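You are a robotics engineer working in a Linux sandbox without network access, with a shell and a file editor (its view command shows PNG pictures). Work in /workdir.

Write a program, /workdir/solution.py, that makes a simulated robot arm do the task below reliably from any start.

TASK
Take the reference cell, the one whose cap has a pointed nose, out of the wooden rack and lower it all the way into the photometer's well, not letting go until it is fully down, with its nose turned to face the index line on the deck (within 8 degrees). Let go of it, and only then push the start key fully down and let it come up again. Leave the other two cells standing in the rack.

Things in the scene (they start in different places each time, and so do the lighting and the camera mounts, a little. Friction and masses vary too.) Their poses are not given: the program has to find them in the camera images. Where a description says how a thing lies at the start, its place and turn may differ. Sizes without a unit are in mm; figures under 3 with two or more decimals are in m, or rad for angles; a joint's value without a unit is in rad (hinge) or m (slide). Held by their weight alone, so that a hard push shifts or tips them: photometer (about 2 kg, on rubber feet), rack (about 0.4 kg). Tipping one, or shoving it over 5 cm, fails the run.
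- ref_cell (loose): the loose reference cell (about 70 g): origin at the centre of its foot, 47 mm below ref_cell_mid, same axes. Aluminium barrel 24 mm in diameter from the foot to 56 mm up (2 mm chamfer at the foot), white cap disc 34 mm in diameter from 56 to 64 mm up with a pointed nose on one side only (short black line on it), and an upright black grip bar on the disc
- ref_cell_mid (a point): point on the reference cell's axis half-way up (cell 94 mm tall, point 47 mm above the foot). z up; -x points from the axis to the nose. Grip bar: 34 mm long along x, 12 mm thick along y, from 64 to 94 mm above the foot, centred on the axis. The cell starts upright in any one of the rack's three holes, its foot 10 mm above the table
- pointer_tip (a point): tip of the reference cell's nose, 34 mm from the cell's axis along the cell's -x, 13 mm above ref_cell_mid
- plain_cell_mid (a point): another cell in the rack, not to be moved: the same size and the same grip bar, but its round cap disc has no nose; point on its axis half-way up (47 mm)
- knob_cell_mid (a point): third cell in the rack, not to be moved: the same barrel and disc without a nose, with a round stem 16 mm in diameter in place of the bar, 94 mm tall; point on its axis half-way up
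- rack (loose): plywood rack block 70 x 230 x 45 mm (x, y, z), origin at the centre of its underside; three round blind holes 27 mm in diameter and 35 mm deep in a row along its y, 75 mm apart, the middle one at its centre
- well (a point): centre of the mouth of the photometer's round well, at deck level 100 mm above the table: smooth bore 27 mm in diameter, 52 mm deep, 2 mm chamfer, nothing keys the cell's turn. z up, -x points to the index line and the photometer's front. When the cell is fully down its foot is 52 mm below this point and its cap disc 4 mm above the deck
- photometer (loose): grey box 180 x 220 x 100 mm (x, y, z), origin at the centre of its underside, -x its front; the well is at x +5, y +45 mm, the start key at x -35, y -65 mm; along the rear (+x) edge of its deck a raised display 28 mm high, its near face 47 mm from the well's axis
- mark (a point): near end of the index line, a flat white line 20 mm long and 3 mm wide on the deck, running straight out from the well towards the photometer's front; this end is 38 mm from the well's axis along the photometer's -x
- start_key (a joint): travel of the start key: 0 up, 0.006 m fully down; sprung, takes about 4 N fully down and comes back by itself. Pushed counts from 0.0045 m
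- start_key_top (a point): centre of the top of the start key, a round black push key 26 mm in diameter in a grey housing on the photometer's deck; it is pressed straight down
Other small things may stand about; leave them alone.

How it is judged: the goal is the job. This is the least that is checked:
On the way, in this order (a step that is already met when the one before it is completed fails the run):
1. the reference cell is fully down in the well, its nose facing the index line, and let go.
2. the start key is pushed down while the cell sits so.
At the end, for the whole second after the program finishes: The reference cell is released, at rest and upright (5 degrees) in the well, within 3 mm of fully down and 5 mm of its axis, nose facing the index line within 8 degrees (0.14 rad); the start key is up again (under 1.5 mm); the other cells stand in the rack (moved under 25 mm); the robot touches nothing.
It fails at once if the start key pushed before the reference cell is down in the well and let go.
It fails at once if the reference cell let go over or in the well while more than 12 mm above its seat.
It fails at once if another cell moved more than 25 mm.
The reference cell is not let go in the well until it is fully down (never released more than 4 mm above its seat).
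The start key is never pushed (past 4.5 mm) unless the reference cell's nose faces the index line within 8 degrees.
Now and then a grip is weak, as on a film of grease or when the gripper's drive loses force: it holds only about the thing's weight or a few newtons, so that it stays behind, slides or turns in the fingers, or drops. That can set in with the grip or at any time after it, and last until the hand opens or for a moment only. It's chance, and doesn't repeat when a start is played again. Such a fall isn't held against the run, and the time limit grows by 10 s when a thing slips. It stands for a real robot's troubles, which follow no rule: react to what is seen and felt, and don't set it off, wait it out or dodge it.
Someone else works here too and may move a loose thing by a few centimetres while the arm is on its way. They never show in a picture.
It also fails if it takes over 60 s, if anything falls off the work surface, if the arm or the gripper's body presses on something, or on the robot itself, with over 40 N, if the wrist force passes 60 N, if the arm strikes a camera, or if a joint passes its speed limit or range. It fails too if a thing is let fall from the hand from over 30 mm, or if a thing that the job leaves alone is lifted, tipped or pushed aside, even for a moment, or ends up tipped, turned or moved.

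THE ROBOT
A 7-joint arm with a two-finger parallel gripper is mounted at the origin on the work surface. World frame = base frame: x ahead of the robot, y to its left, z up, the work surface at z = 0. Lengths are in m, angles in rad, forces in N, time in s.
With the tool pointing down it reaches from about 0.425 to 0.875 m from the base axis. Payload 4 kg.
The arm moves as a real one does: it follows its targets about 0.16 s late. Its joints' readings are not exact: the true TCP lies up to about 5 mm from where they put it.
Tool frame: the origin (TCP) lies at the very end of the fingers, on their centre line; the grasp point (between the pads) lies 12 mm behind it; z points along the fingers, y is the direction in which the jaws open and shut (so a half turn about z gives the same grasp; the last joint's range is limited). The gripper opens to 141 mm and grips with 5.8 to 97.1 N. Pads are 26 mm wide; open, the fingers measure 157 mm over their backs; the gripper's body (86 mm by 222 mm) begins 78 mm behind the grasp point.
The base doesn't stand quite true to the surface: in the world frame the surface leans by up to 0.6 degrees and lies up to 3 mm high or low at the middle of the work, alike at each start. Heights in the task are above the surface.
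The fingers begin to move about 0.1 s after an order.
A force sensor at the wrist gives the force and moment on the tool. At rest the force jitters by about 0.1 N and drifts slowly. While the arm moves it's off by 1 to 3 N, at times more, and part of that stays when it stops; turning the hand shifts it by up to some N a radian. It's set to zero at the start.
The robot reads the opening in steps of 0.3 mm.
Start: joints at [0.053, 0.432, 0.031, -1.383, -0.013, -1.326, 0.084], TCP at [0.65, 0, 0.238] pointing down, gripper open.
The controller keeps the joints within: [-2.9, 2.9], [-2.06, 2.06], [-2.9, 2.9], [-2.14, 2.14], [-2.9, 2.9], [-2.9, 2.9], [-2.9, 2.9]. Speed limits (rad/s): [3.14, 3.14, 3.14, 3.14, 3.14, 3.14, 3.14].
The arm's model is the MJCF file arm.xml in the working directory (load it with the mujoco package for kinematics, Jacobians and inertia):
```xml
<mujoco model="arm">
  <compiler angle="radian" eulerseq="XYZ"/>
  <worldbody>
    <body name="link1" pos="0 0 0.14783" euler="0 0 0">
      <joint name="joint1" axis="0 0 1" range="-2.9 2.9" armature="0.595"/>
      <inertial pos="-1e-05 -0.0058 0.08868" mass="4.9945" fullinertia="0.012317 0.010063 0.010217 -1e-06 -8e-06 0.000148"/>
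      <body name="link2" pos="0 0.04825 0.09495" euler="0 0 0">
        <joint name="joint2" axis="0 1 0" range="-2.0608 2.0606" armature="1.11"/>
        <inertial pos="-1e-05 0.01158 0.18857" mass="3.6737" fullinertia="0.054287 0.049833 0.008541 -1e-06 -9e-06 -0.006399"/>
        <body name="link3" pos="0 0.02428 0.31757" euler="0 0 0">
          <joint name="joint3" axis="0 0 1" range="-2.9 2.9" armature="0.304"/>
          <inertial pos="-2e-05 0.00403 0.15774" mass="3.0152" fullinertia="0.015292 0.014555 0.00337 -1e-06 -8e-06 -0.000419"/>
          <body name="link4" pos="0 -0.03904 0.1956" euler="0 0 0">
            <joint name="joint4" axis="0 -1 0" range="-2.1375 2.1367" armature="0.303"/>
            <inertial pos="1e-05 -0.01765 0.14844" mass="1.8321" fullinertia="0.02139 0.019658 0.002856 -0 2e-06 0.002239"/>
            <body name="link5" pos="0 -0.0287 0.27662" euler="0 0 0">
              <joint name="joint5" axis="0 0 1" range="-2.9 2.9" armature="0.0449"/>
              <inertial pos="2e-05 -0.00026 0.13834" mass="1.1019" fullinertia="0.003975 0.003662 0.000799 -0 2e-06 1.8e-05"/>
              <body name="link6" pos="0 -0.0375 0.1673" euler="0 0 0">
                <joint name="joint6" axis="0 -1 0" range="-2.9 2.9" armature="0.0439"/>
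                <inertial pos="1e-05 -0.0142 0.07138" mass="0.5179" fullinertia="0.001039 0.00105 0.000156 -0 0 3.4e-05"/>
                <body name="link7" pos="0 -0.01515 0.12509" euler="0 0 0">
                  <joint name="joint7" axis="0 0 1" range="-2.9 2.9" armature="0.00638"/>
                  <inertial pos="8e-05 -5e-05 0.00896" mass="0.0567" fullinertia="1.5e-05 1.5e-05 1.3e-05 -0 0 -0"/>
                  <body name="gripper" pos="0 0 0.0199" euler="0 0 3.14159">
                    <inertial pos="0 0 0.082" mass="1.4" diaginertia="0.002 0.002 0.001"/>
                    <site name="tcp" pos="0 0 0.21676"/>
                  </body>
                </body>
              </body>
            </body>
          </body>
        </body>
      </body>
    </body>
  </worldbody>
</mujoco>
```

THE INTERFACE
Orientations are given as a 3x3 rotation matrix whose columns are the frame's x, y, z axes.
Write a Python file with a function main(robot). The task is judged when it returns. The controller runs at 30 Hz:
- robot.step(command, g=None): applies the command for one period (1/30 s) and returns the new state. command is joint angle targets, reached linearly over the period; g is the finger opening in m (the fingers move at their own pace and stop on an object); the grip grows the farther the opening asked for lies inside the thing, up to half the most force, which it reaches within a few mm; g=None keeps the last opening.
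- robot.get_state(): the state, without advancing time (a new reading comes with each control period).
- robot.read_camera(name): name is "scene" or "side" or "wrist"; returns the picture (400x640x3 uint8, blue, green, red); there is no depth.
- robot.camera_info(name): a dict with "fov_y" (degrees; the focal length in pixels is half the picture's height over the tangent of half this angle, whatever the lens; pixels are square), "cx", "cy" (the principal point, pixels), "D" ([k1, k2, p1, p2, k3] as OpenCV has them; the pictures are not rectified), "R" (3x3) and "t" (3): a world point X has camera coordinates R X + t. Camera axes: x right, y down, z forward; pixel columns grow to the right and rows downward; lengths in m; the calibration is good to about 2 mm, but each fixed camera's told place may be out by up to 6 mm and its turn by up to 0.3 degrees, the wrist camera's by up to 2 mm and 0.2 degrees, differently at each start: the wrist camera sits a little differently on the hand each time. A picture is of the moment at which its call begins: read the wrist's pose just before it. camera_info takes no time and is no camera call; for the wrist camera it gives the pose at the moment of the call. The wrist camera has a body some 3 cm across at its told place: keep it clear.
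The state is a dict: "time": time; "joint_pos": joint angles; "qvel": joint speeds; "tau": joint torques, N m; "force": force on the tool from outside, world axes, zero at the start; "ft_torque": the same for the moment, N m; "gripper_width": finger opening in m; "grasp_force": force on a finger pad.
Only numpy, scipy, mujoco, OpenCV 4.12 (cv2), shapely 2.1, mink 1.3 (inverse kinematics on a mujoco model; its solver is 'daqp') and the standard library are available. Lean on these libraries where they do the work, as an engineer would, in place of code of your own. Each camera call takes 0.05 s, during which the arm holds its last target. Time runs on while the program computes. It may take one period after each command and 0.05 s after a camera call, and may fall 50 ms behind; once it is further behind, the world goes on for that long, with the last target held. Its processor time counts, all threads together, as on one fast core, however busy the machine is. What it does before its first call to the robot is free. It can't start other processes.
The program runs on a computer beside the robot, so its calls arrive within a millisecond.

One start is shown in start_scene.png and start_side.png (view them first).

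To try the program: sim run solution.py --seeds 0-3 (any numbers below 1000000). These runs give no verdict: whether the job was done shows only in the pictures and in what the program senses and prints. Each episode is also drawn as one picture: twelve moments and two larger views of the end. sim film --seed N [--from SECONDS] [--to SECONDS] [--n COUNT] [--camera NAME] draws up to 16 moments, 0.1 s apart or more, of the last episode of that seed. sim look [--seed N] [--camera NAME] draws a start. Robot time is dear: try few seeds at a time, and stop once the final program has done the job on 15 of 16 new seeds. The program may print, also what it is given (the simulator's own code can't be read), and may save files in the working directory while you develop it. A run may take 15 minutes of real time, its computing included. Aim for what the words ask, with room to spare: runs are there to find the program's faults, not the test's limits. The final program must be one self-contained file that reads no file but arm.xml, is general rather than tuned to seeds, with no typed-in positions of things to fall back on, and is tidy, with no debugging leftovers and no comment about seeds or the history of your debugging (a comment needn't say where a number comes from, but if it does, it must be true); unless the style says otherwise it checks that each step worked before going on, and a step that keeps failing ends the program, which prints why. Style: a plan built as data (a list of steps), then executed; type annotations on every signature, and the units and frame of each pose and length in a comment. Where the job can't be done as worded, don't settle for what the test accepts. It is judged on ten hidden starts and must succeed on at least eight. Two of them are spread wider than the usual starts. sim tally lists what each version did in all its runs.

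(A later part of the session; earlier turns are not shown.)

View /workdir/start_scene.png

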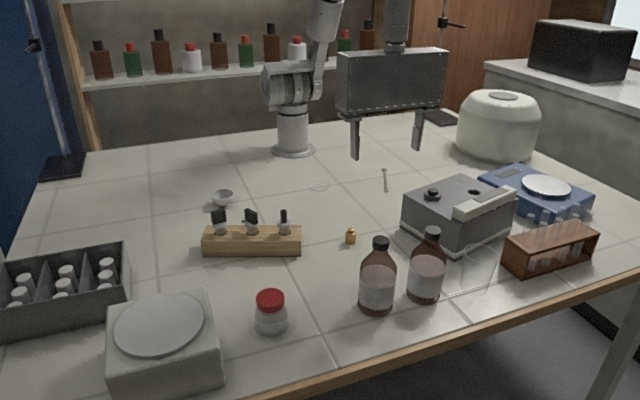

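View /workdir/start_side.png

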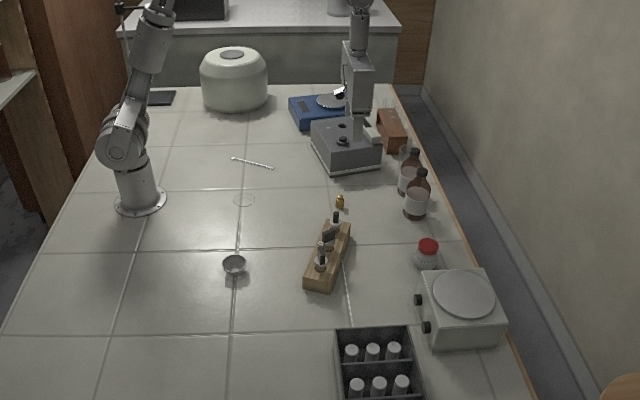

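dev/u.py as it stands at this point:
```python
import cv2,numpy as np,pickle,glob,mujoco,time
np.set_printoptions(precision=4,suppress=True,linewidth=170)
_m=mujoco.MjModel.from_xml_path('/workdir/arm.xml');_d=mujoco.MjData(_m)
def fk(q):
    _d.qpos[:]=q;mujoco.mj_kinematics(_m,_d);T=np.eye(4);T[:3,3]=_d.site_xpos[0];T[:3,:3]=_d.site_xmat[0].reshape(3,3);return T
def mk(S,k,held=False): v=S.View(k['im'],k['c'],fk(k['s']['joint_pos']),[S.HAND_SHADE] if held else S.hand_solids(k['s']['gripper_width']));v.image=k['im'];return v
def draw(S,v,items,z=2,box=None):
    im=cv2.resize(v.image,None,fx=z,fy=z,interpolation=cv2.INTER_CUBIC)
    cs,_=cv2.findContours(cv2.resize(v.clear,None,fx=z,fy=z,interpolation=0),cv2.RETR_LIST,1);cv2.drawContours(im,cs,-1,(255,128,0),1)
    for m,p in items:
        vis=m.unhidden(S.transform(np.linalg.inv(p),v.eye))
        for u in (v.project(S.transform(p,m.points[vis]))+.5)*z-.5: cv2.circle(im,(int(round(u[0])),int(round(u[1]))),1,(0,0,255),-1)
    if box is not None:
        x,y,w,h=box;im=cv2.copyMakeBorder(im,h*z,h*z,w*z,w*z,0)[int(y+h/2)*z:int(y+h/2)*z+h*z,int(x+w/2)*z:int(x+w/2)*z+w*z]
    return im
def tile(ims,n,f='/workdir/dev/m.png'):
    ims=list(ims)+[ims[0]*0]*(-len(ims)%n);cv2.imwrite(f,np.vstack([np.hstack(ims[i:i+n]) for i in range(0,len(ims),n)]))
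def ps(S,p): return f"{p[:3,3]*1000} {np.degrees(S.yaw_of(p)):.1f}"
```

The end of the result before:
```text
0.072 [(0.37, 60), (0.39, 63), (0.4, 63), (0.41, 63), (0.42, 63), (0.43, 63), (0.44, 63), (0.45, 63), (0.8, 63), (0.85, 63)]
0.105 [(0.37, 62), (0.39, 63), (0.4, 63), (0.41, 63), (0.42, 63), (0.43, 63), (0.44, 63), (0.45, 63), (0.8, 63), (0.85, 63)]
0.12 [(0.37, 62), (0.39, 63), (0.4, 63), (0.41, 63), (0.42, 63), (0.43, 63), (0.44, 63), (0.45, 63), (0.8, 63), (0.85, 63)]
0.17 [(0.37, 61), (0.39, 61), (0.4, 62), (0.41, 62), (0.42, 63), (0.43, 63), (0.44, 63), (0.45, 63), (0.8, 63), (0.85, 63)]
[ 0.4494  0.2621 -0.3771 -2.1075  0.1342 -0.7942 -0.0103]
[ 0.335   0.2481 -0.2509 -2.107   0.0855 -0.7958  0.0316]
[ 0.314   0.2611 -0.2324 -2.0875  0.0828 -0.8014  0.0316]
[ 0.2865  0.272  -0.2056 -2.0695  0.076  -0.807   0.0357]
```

```bash
cd /workdir; sim run solution.py --seeds 100-107; sim run solution.py --seeds 108-115
```

```text
seed 100: ran (22.73 s, 0.42 s of it while the program computed)
  peaks (forces smoothed over 0.04 s; joint_speed as a share of its limit): {'wrist_N': 15.86, 'joint_speed': 0.65}
  printed:
    Done after 21.4 s; the nose is 0.2 degrees off the index line.
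seed 101: ran (23.58 s, 0.47 s of it while the program computed)
  peaks (forces smoothed over 0.04 s; joint_speed as a share of its limit): {'wrist_N': 14.77, 'joint_speed': 0.5}
  printed:
    Done after 22.2 s; the nose is 0.2 degrees off the index line.
seed 102: ran (22.67 s, 0.36 s of it while the program computed)
  peaks (forces smoothed over 0.04 s; joint_speed as a share of its limit): {'wrist_N': 13.89, 'joint_speed': 0.48}; upsets: ['photometer was moved 26 mm at 4.9 s']
  printed:
    Done after 21.3 s; the nose is 0.0 degrees off the index line.
seed 103: ran (23.08 s, 0.3 s of it while the program computed)
  peaks (forces smoothed over 0.04 s; joint_speed as a share of its limit): {'wrist_N': 16.05, 'joint_speed': 0.62}; upsets: ['photometer was moved 18 mm at 4.9 s']
  printed:
    Done after 21.7 s; the nose is 0.8 degrees off the index line.
seed 104: ran (23.36 s, 0.31 s of it while the program computed)
  peaks (forces smoothed over 0.04 s; joint_speed as a share of its limit): {'wrist_N': 14.66, 'joint_speed': 0.6}
  printed:
    Done after 22.0 s; the nose is 0.2 degrees off the index line.
seed 105: ran (24.28 s, 0.32 s of it while the program computed)
  peaks (forces smoothed over 0.04 s; joint_speed as a share of its limit): {'wrist_N': 15.05, 'joint_speed': 0.61}; upsets: ['photometer was moved 29 mm at 11.1 s']
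  printed:
    Done after 22.9 s; the nose is 0.4 degrees off the index line.
seed 106: ran (23.57 s, 0.33 s of it while the program computed)
  peaks (forces smoothed over 0.04 s; joint_speed as a share of its limit): {'wrist_N': 12.45, 'joint_speed': 0.7}
  printed:
    Done after 22.2 s; the nose is 0.4 degrees off the index line.
seed 107: ran (23.96 s, 0.28 s of it while the program computed)
  peaks (forces smoothed over 0.04 s; joint_speed as a share of its limit): {'wrist_N': 11.25, 'joint_speed': 0.67}
  printed:
    Done after 22.6 s; the nose is 0.1 degrees off the index line.
seed 100 drawn, picture: /workdir/pics/film_48_100.png
seed 101 drawn, picture: /workdir/pics/film_48_101.png
seed 102 drawn, picture: /workdir/pics/film_48_102.png
seed 103 drawn, picture: /workdir/pics/film_48_103.png
seed 104 drawn, picture: /workdir/pics/film_48_104.png
seed 105 drawn, picture: /workdir/pics/film_48_105.png
seed 106 drawn, picture: /workdir/pics/film_48_106.png
seed 107 drawn, picture: /workdir/pics/film_48_107.png
8 run
seed 108: ran (23.88 s, 0.33 s of it while the program computed)
  peaks (forces smoothed over 0.04 s; joint_speed as a share of its limit): {'wrist_N': 16.16, 'joint_speed': 0.4}; upsets: ['photometer was moved 27 mm at 10.1 s']
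  printed:
    Done after 22.5 s; the nose is 0.1 degrees off the index line.
seed 109: ran (23.09 s, 0.34 s of it while the program computed)
  peaks (forces smoothed over 0.04 s; joint_speed as a share of its limit): {'wrist_N': 12.2, 'joint_speed': 0.36}
  printed:
    Done after 21.7 s; the nose is 0.9 degrees off the index line.
seed 110: ran (23.1 s, 0.32 s of it while the program computed)
  peaks (forces smoothed over 0.04 s; joint_speed as a share of its limit): {'wrist_N': 12.77, 'joint_speed': 0.63}
  printed:
    Done after 21.8 s; the nose is 0.2 degrees off the index line.
seed 111: ran (22.94 s, 0.33 s of it while the program computed)
  peaks (forces smoothed over 0.04 s; joint_speed as a share of its limit): {'wrist_N': 13.06, 'joint_speed': 0.69}
  printed:
    Done after 21.6 s; the nose is 0.3 degrees off the index line.
seed 112: ran (23.82 s, 0.34 s of it while the program computed)
  peaks (forces smoothed over 0.04 s; joint_speed as a share of its limit): {'wrist_N': 16.07, 'joint_speed': 0.72}
  printed:
    Done after 22.5 s; the nose is 0.2 degrees off the index line.
seed 113: ran (22.51 s, 0.29 s of it while the program computed)
  peaks (forces smoothed over 0.04 s; joint_speed as a share of its limit): {'wrist_N': 15.19, 'joint_speed': 0.41}
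  printed:
    Done after 21.2 s; the nose is 0.3 degrees off the index line.
seed 114: ran (24.74 s, 0.42 s of it while the program computed)
  peaks (forces smoothed over 0.04 s; joint_speed as a share of its limit): {'wrist_N': 14.79, 'joint_speed': 0.69}
  printed:
    Done after 23.4 s; the nose is 0.2 degrees off the index line.
seed 115: ran (23.57 s, 0.33 s of it while the program computed)
  peaks (forces smoothed over 0.04 s; joint_speed as a share of its limit): {'wrist_N': 16.73, 'joint_speed': 0.69}
  printed:
    Done after 22.2 s; the nose is 0.9 degrees off the index line.
seed 108 drawn, picture: /workdir/pics/film_56_108.png
seed 109 drawn, picture: /workdir/pics/film_56_109.png
seed 110 drawn, picture: /workdir/pics/film_56_110.png
seed 111 drawn, picture: /workdir/pics/film_56_111.png
seed 112 drawn, picture: /workdir/pics/film_56_112.png
seed 113 drawn, picture: /workdir/pics/film_56_113.png
seed 114 drawn, picture: /workdir/pics/film_56_114.png
seed 115 drawn, picture: /workdir/pics/film_56_115.png
8 run
```

```bash
cd /workdir; python - <<'E'
import cv2,numpy as np,glob
ims=[cv2.imread(glob.glob(f'pics/film_*_{s}.png')[0])[675:] for s in range(100,116)]
for k in (0,1):
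    t=[cv2.resize(i,None,fx=.8,fy=.8,interpolation=cv2.INTER_AREA) for i in ims[8*k:8*k+8]]
    cv2.imwrite(f'dev/e{k}.png',np.vstack([np.hstack(t[i:i+2]) for i in range(0,8,2)]))
E
sim tally solution.py; grep -n "DBG\|seed" solution.py
```

View /workdir/dev/e0.png

View /workdir/dev/e1.png

```text
versions 1-6: 27 runs
version 7, dev/inj_2.0_8.py: 2 runs, on seeds 12,15; peak wrist force 16 N, highest fall 19 mm, largest shift of a thing to be left alone 4 mm
version 8, dev/inj_2.0_8.py: 1 runs, on seeds 12; peak wrist force 15 N, highest fall 18 mm, largest shift of a thing to be left alone 3 mm
version 9, dev/inj_1.5_8.py: 2 runs, on seeds 13-14; peak wrist force 17 N, highest fall 62 mm, largest shift of a thing to be left alone 9 mm
version 10, dev/tilt.py: 1 runs, on seeds 16; peak wrist force 14 N, highest fall 13 mm, largest shift of a thing to be left alone 4 mm
version 11, dev/turn.py: 1 runs, on seeds 17; peak wrist force 13 N, highest fall 0 mm, largest shift of a thing to be left alone 2 mm
version 12, dev/inj_2.0_2.py: 1 runs, on seeds 19; peak wrist force 16 N, highest fall 37 mm, largest shift of a thing to be left alone 3 mm
version 13, dev/inj_0.6_2.py: 1 runs, on seeds 18; peak wrist force 15 N, highest fall 33 mm, largest shift of a thing to be left alone 2 mm
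version 14, dev/slip_0.012_0.0.py: 1 runs, on seeds 21; peak wrist force 18 N, highest fall 0 mm, largest shift of a thing to be left alone 0 mm
version 15, dev/slip_0.002_0.11.py: 1 runs, on seeds 22; peak wrist force 15 N, highest fall 0 mm, largest shift of a thing to be left alone 1 mm
version 16, dev/slip_0.006_-0.14.py: 1 runs, on seeds 23; peak wrist force 12 N, highest fall 0 mm, largest shift of a thing to be left alone 0 mm
version 17, dev/slip_0.010_0.py: 1 runs, on seeds 20; peak wrist force 15 N, highest fall 0 mm, largest shift of a thing to be left alone 2 mm
version 18, solution.py as it stands: 16 runs, on seeds 100-115; peak wrist force 17 N, highest fall 0 mm, largest shift of a thing to be left alone 3 mm
```

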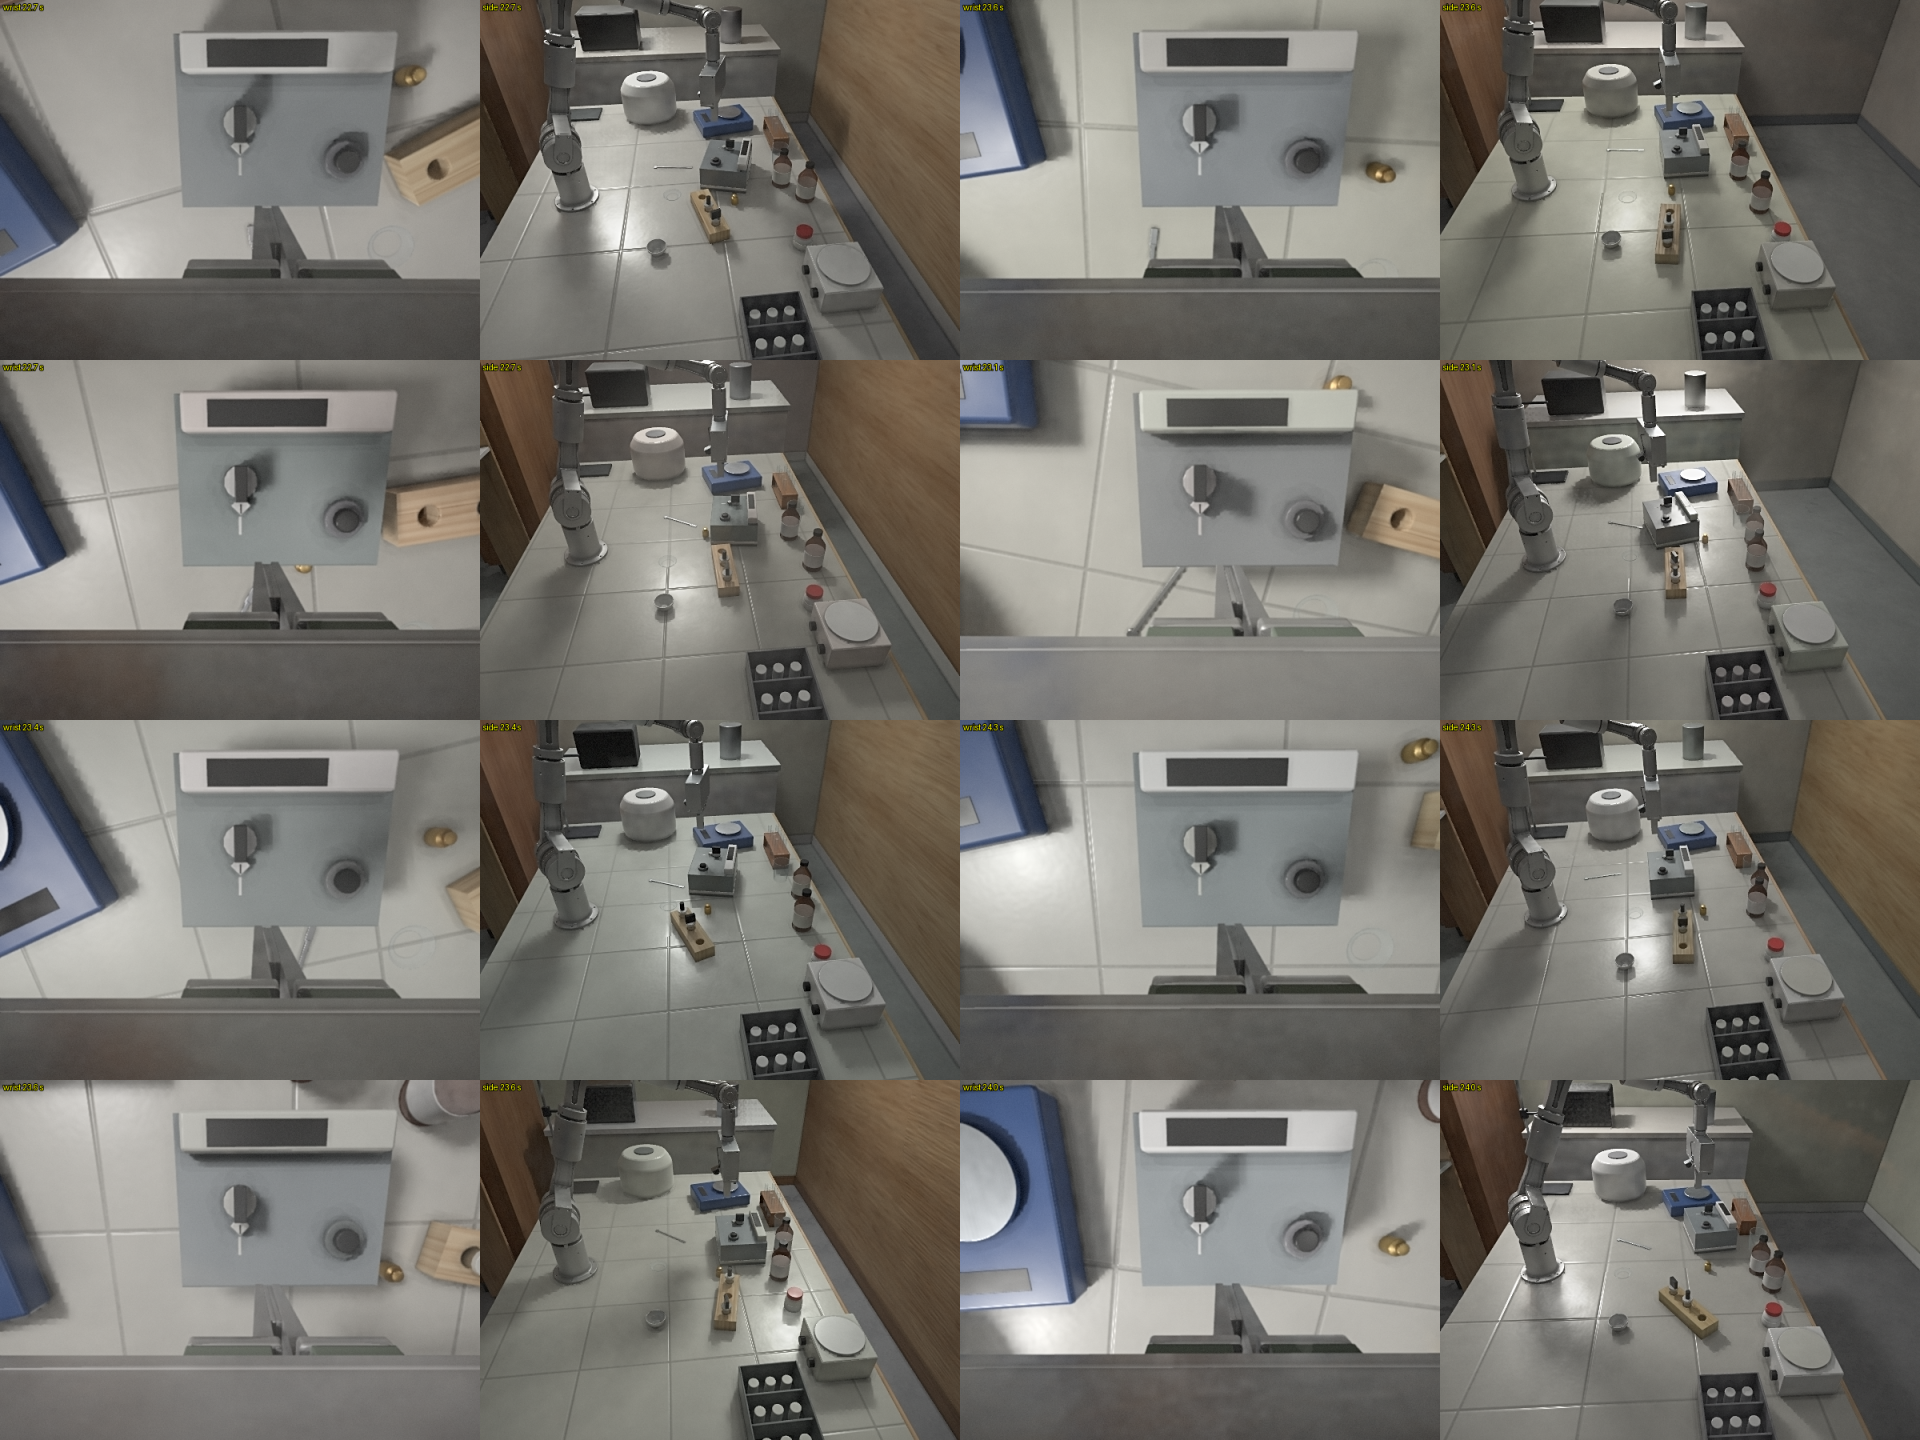

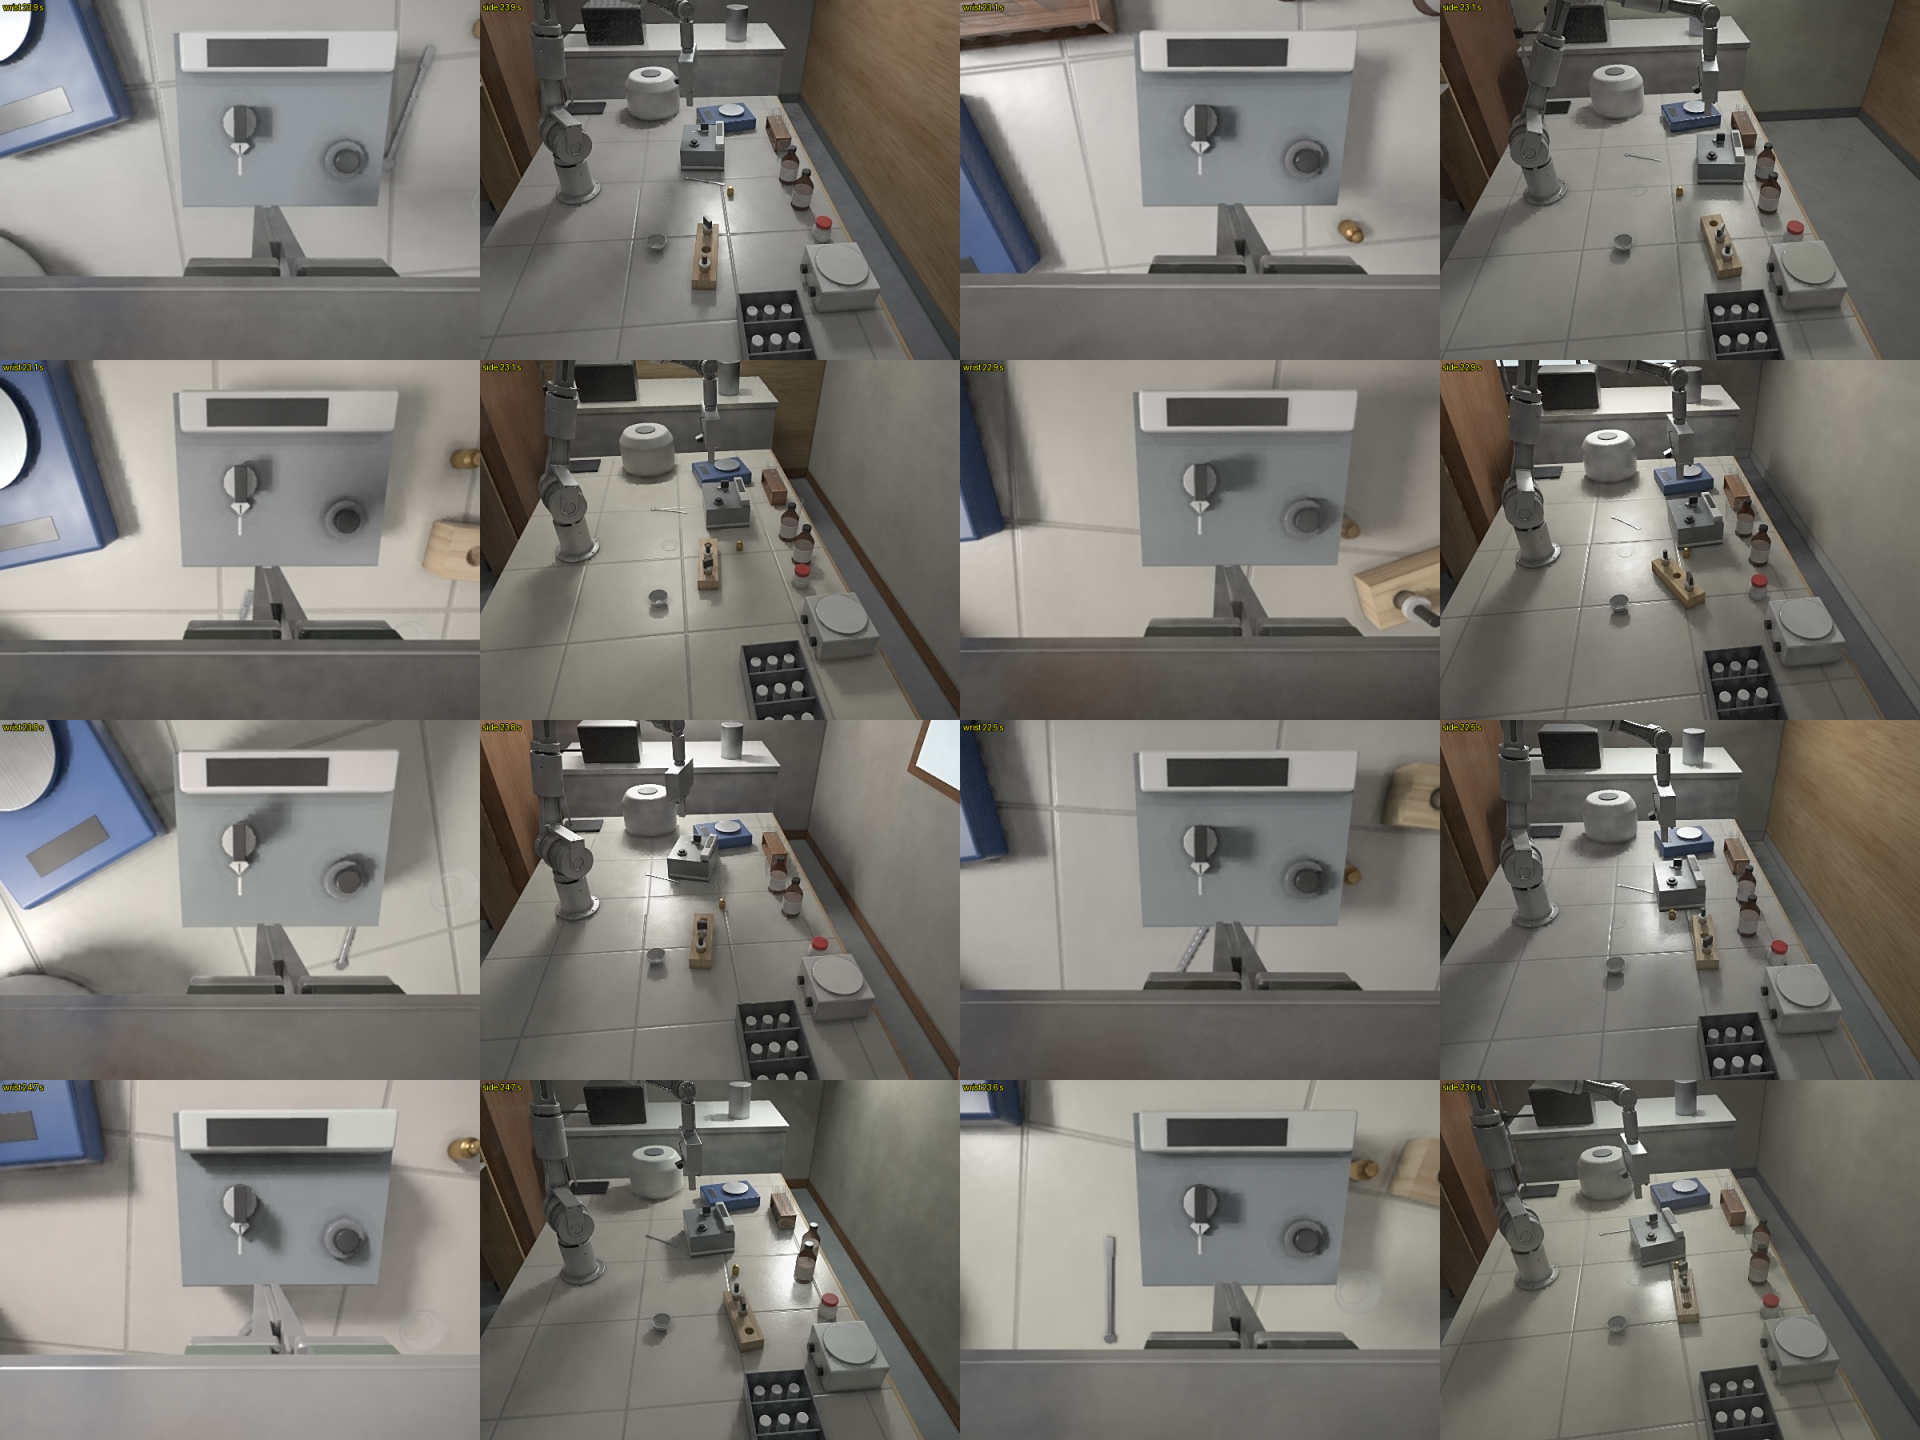

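```bash
cd /workdir/dev; python - <<'E'
from u import *
import full as S
ims=[]
for f in ('d/r17106_32054_218.pkl','d/r17450_9885_897.pkl'):
    pics,log=pickle.load(open(f,'rb'))
    hi=[k for k in pics if fk(k['s']['joint_pos'])[2,3]>.38]
    a,b=mk(S,hi[0]),mk(S,hi[-1])
    g=np.dstack([*np.meshgrid(np.arange(.35,-.4,-.0008),np.arange(.8,.3,-.0008))][::-1]+[np.zeros((625,938))+.06])
    A,B=[cv2.remap(v.grey,v.project(g).astype('f4'),None,1) for v in (a,b)]
    ims.append(np.clip(np.dstack([A,A,B])*160,0,255).astype('u1'))
    print(f,hi[-1]['s']['time'])
tile(ims,2)
for f in sorted(glob.glob('d/r175*'))+['d/r17269_4920_277.pkl']:
    pics,log=pickle.load(open(f,'rb'));t0=[s['time'] for q,g,s in log if s['grasp_force']>30][0]
    print(f,'max sideways force up to and just after the grasp',max(np.hypot(*s['force'][:2]) for q,g,s in log if t0-1.2<s['time']<t0+.2).round(1))
E
```

View /workdir/dev/m.png

```text
d/r17106_32054_218.pkl 23.7417
d/r17450_9885_897.pkl 11.2167
d/r17584_16929_530.pkl max sideways force up to and just after the grasp 0.8
d/r17585_16930_729.pkl max sideways force up to and just after the grasp 1.4
d/r17585_16937_74.pkl max sideways force up to and just after the grasp 0.8
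d/r17590_16932_457.pkl max sideways force up to and just after the grasp 1.1
d/r17269_4920_277.pkl max sideways force up to and just after the grasp 0.7
```

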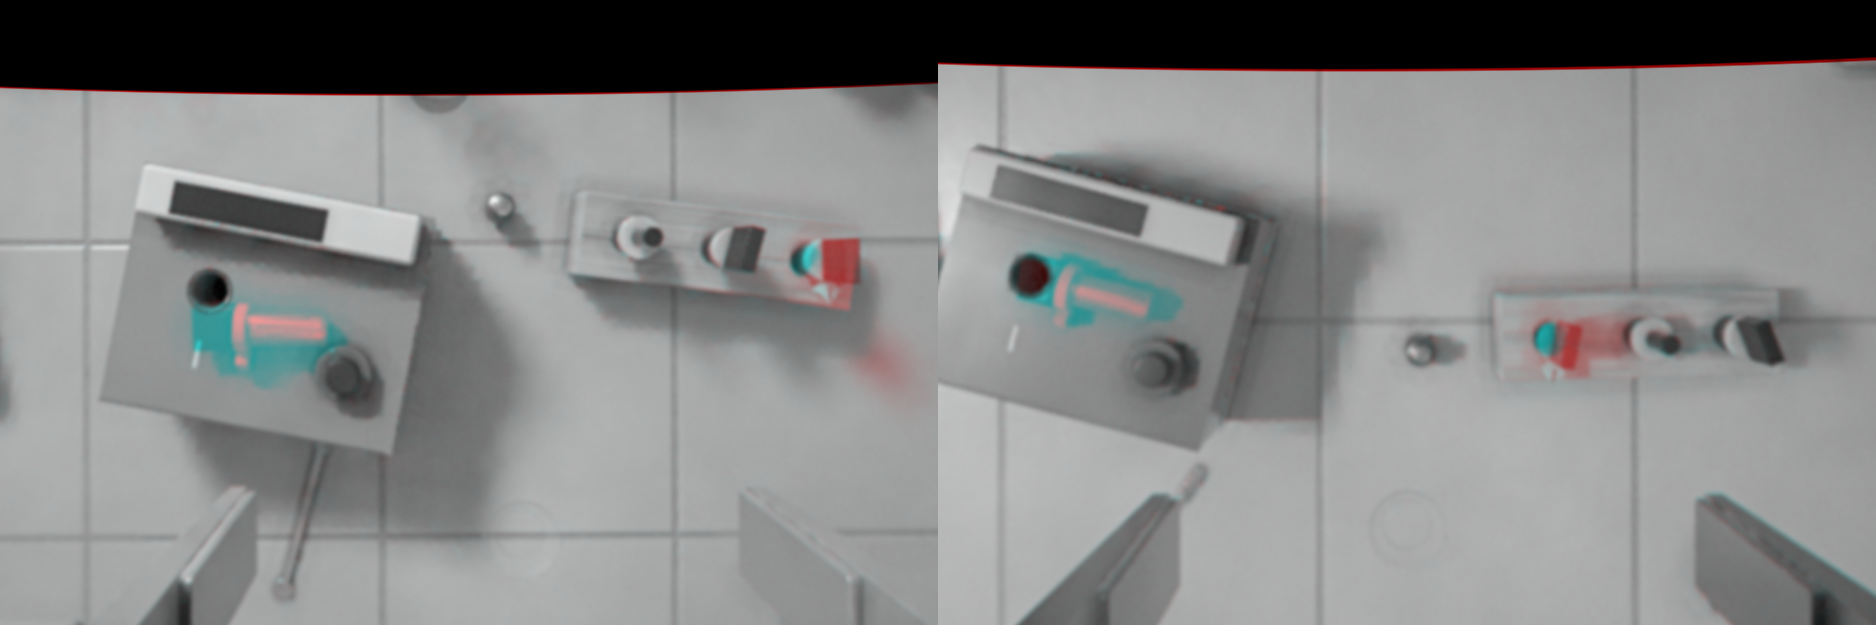

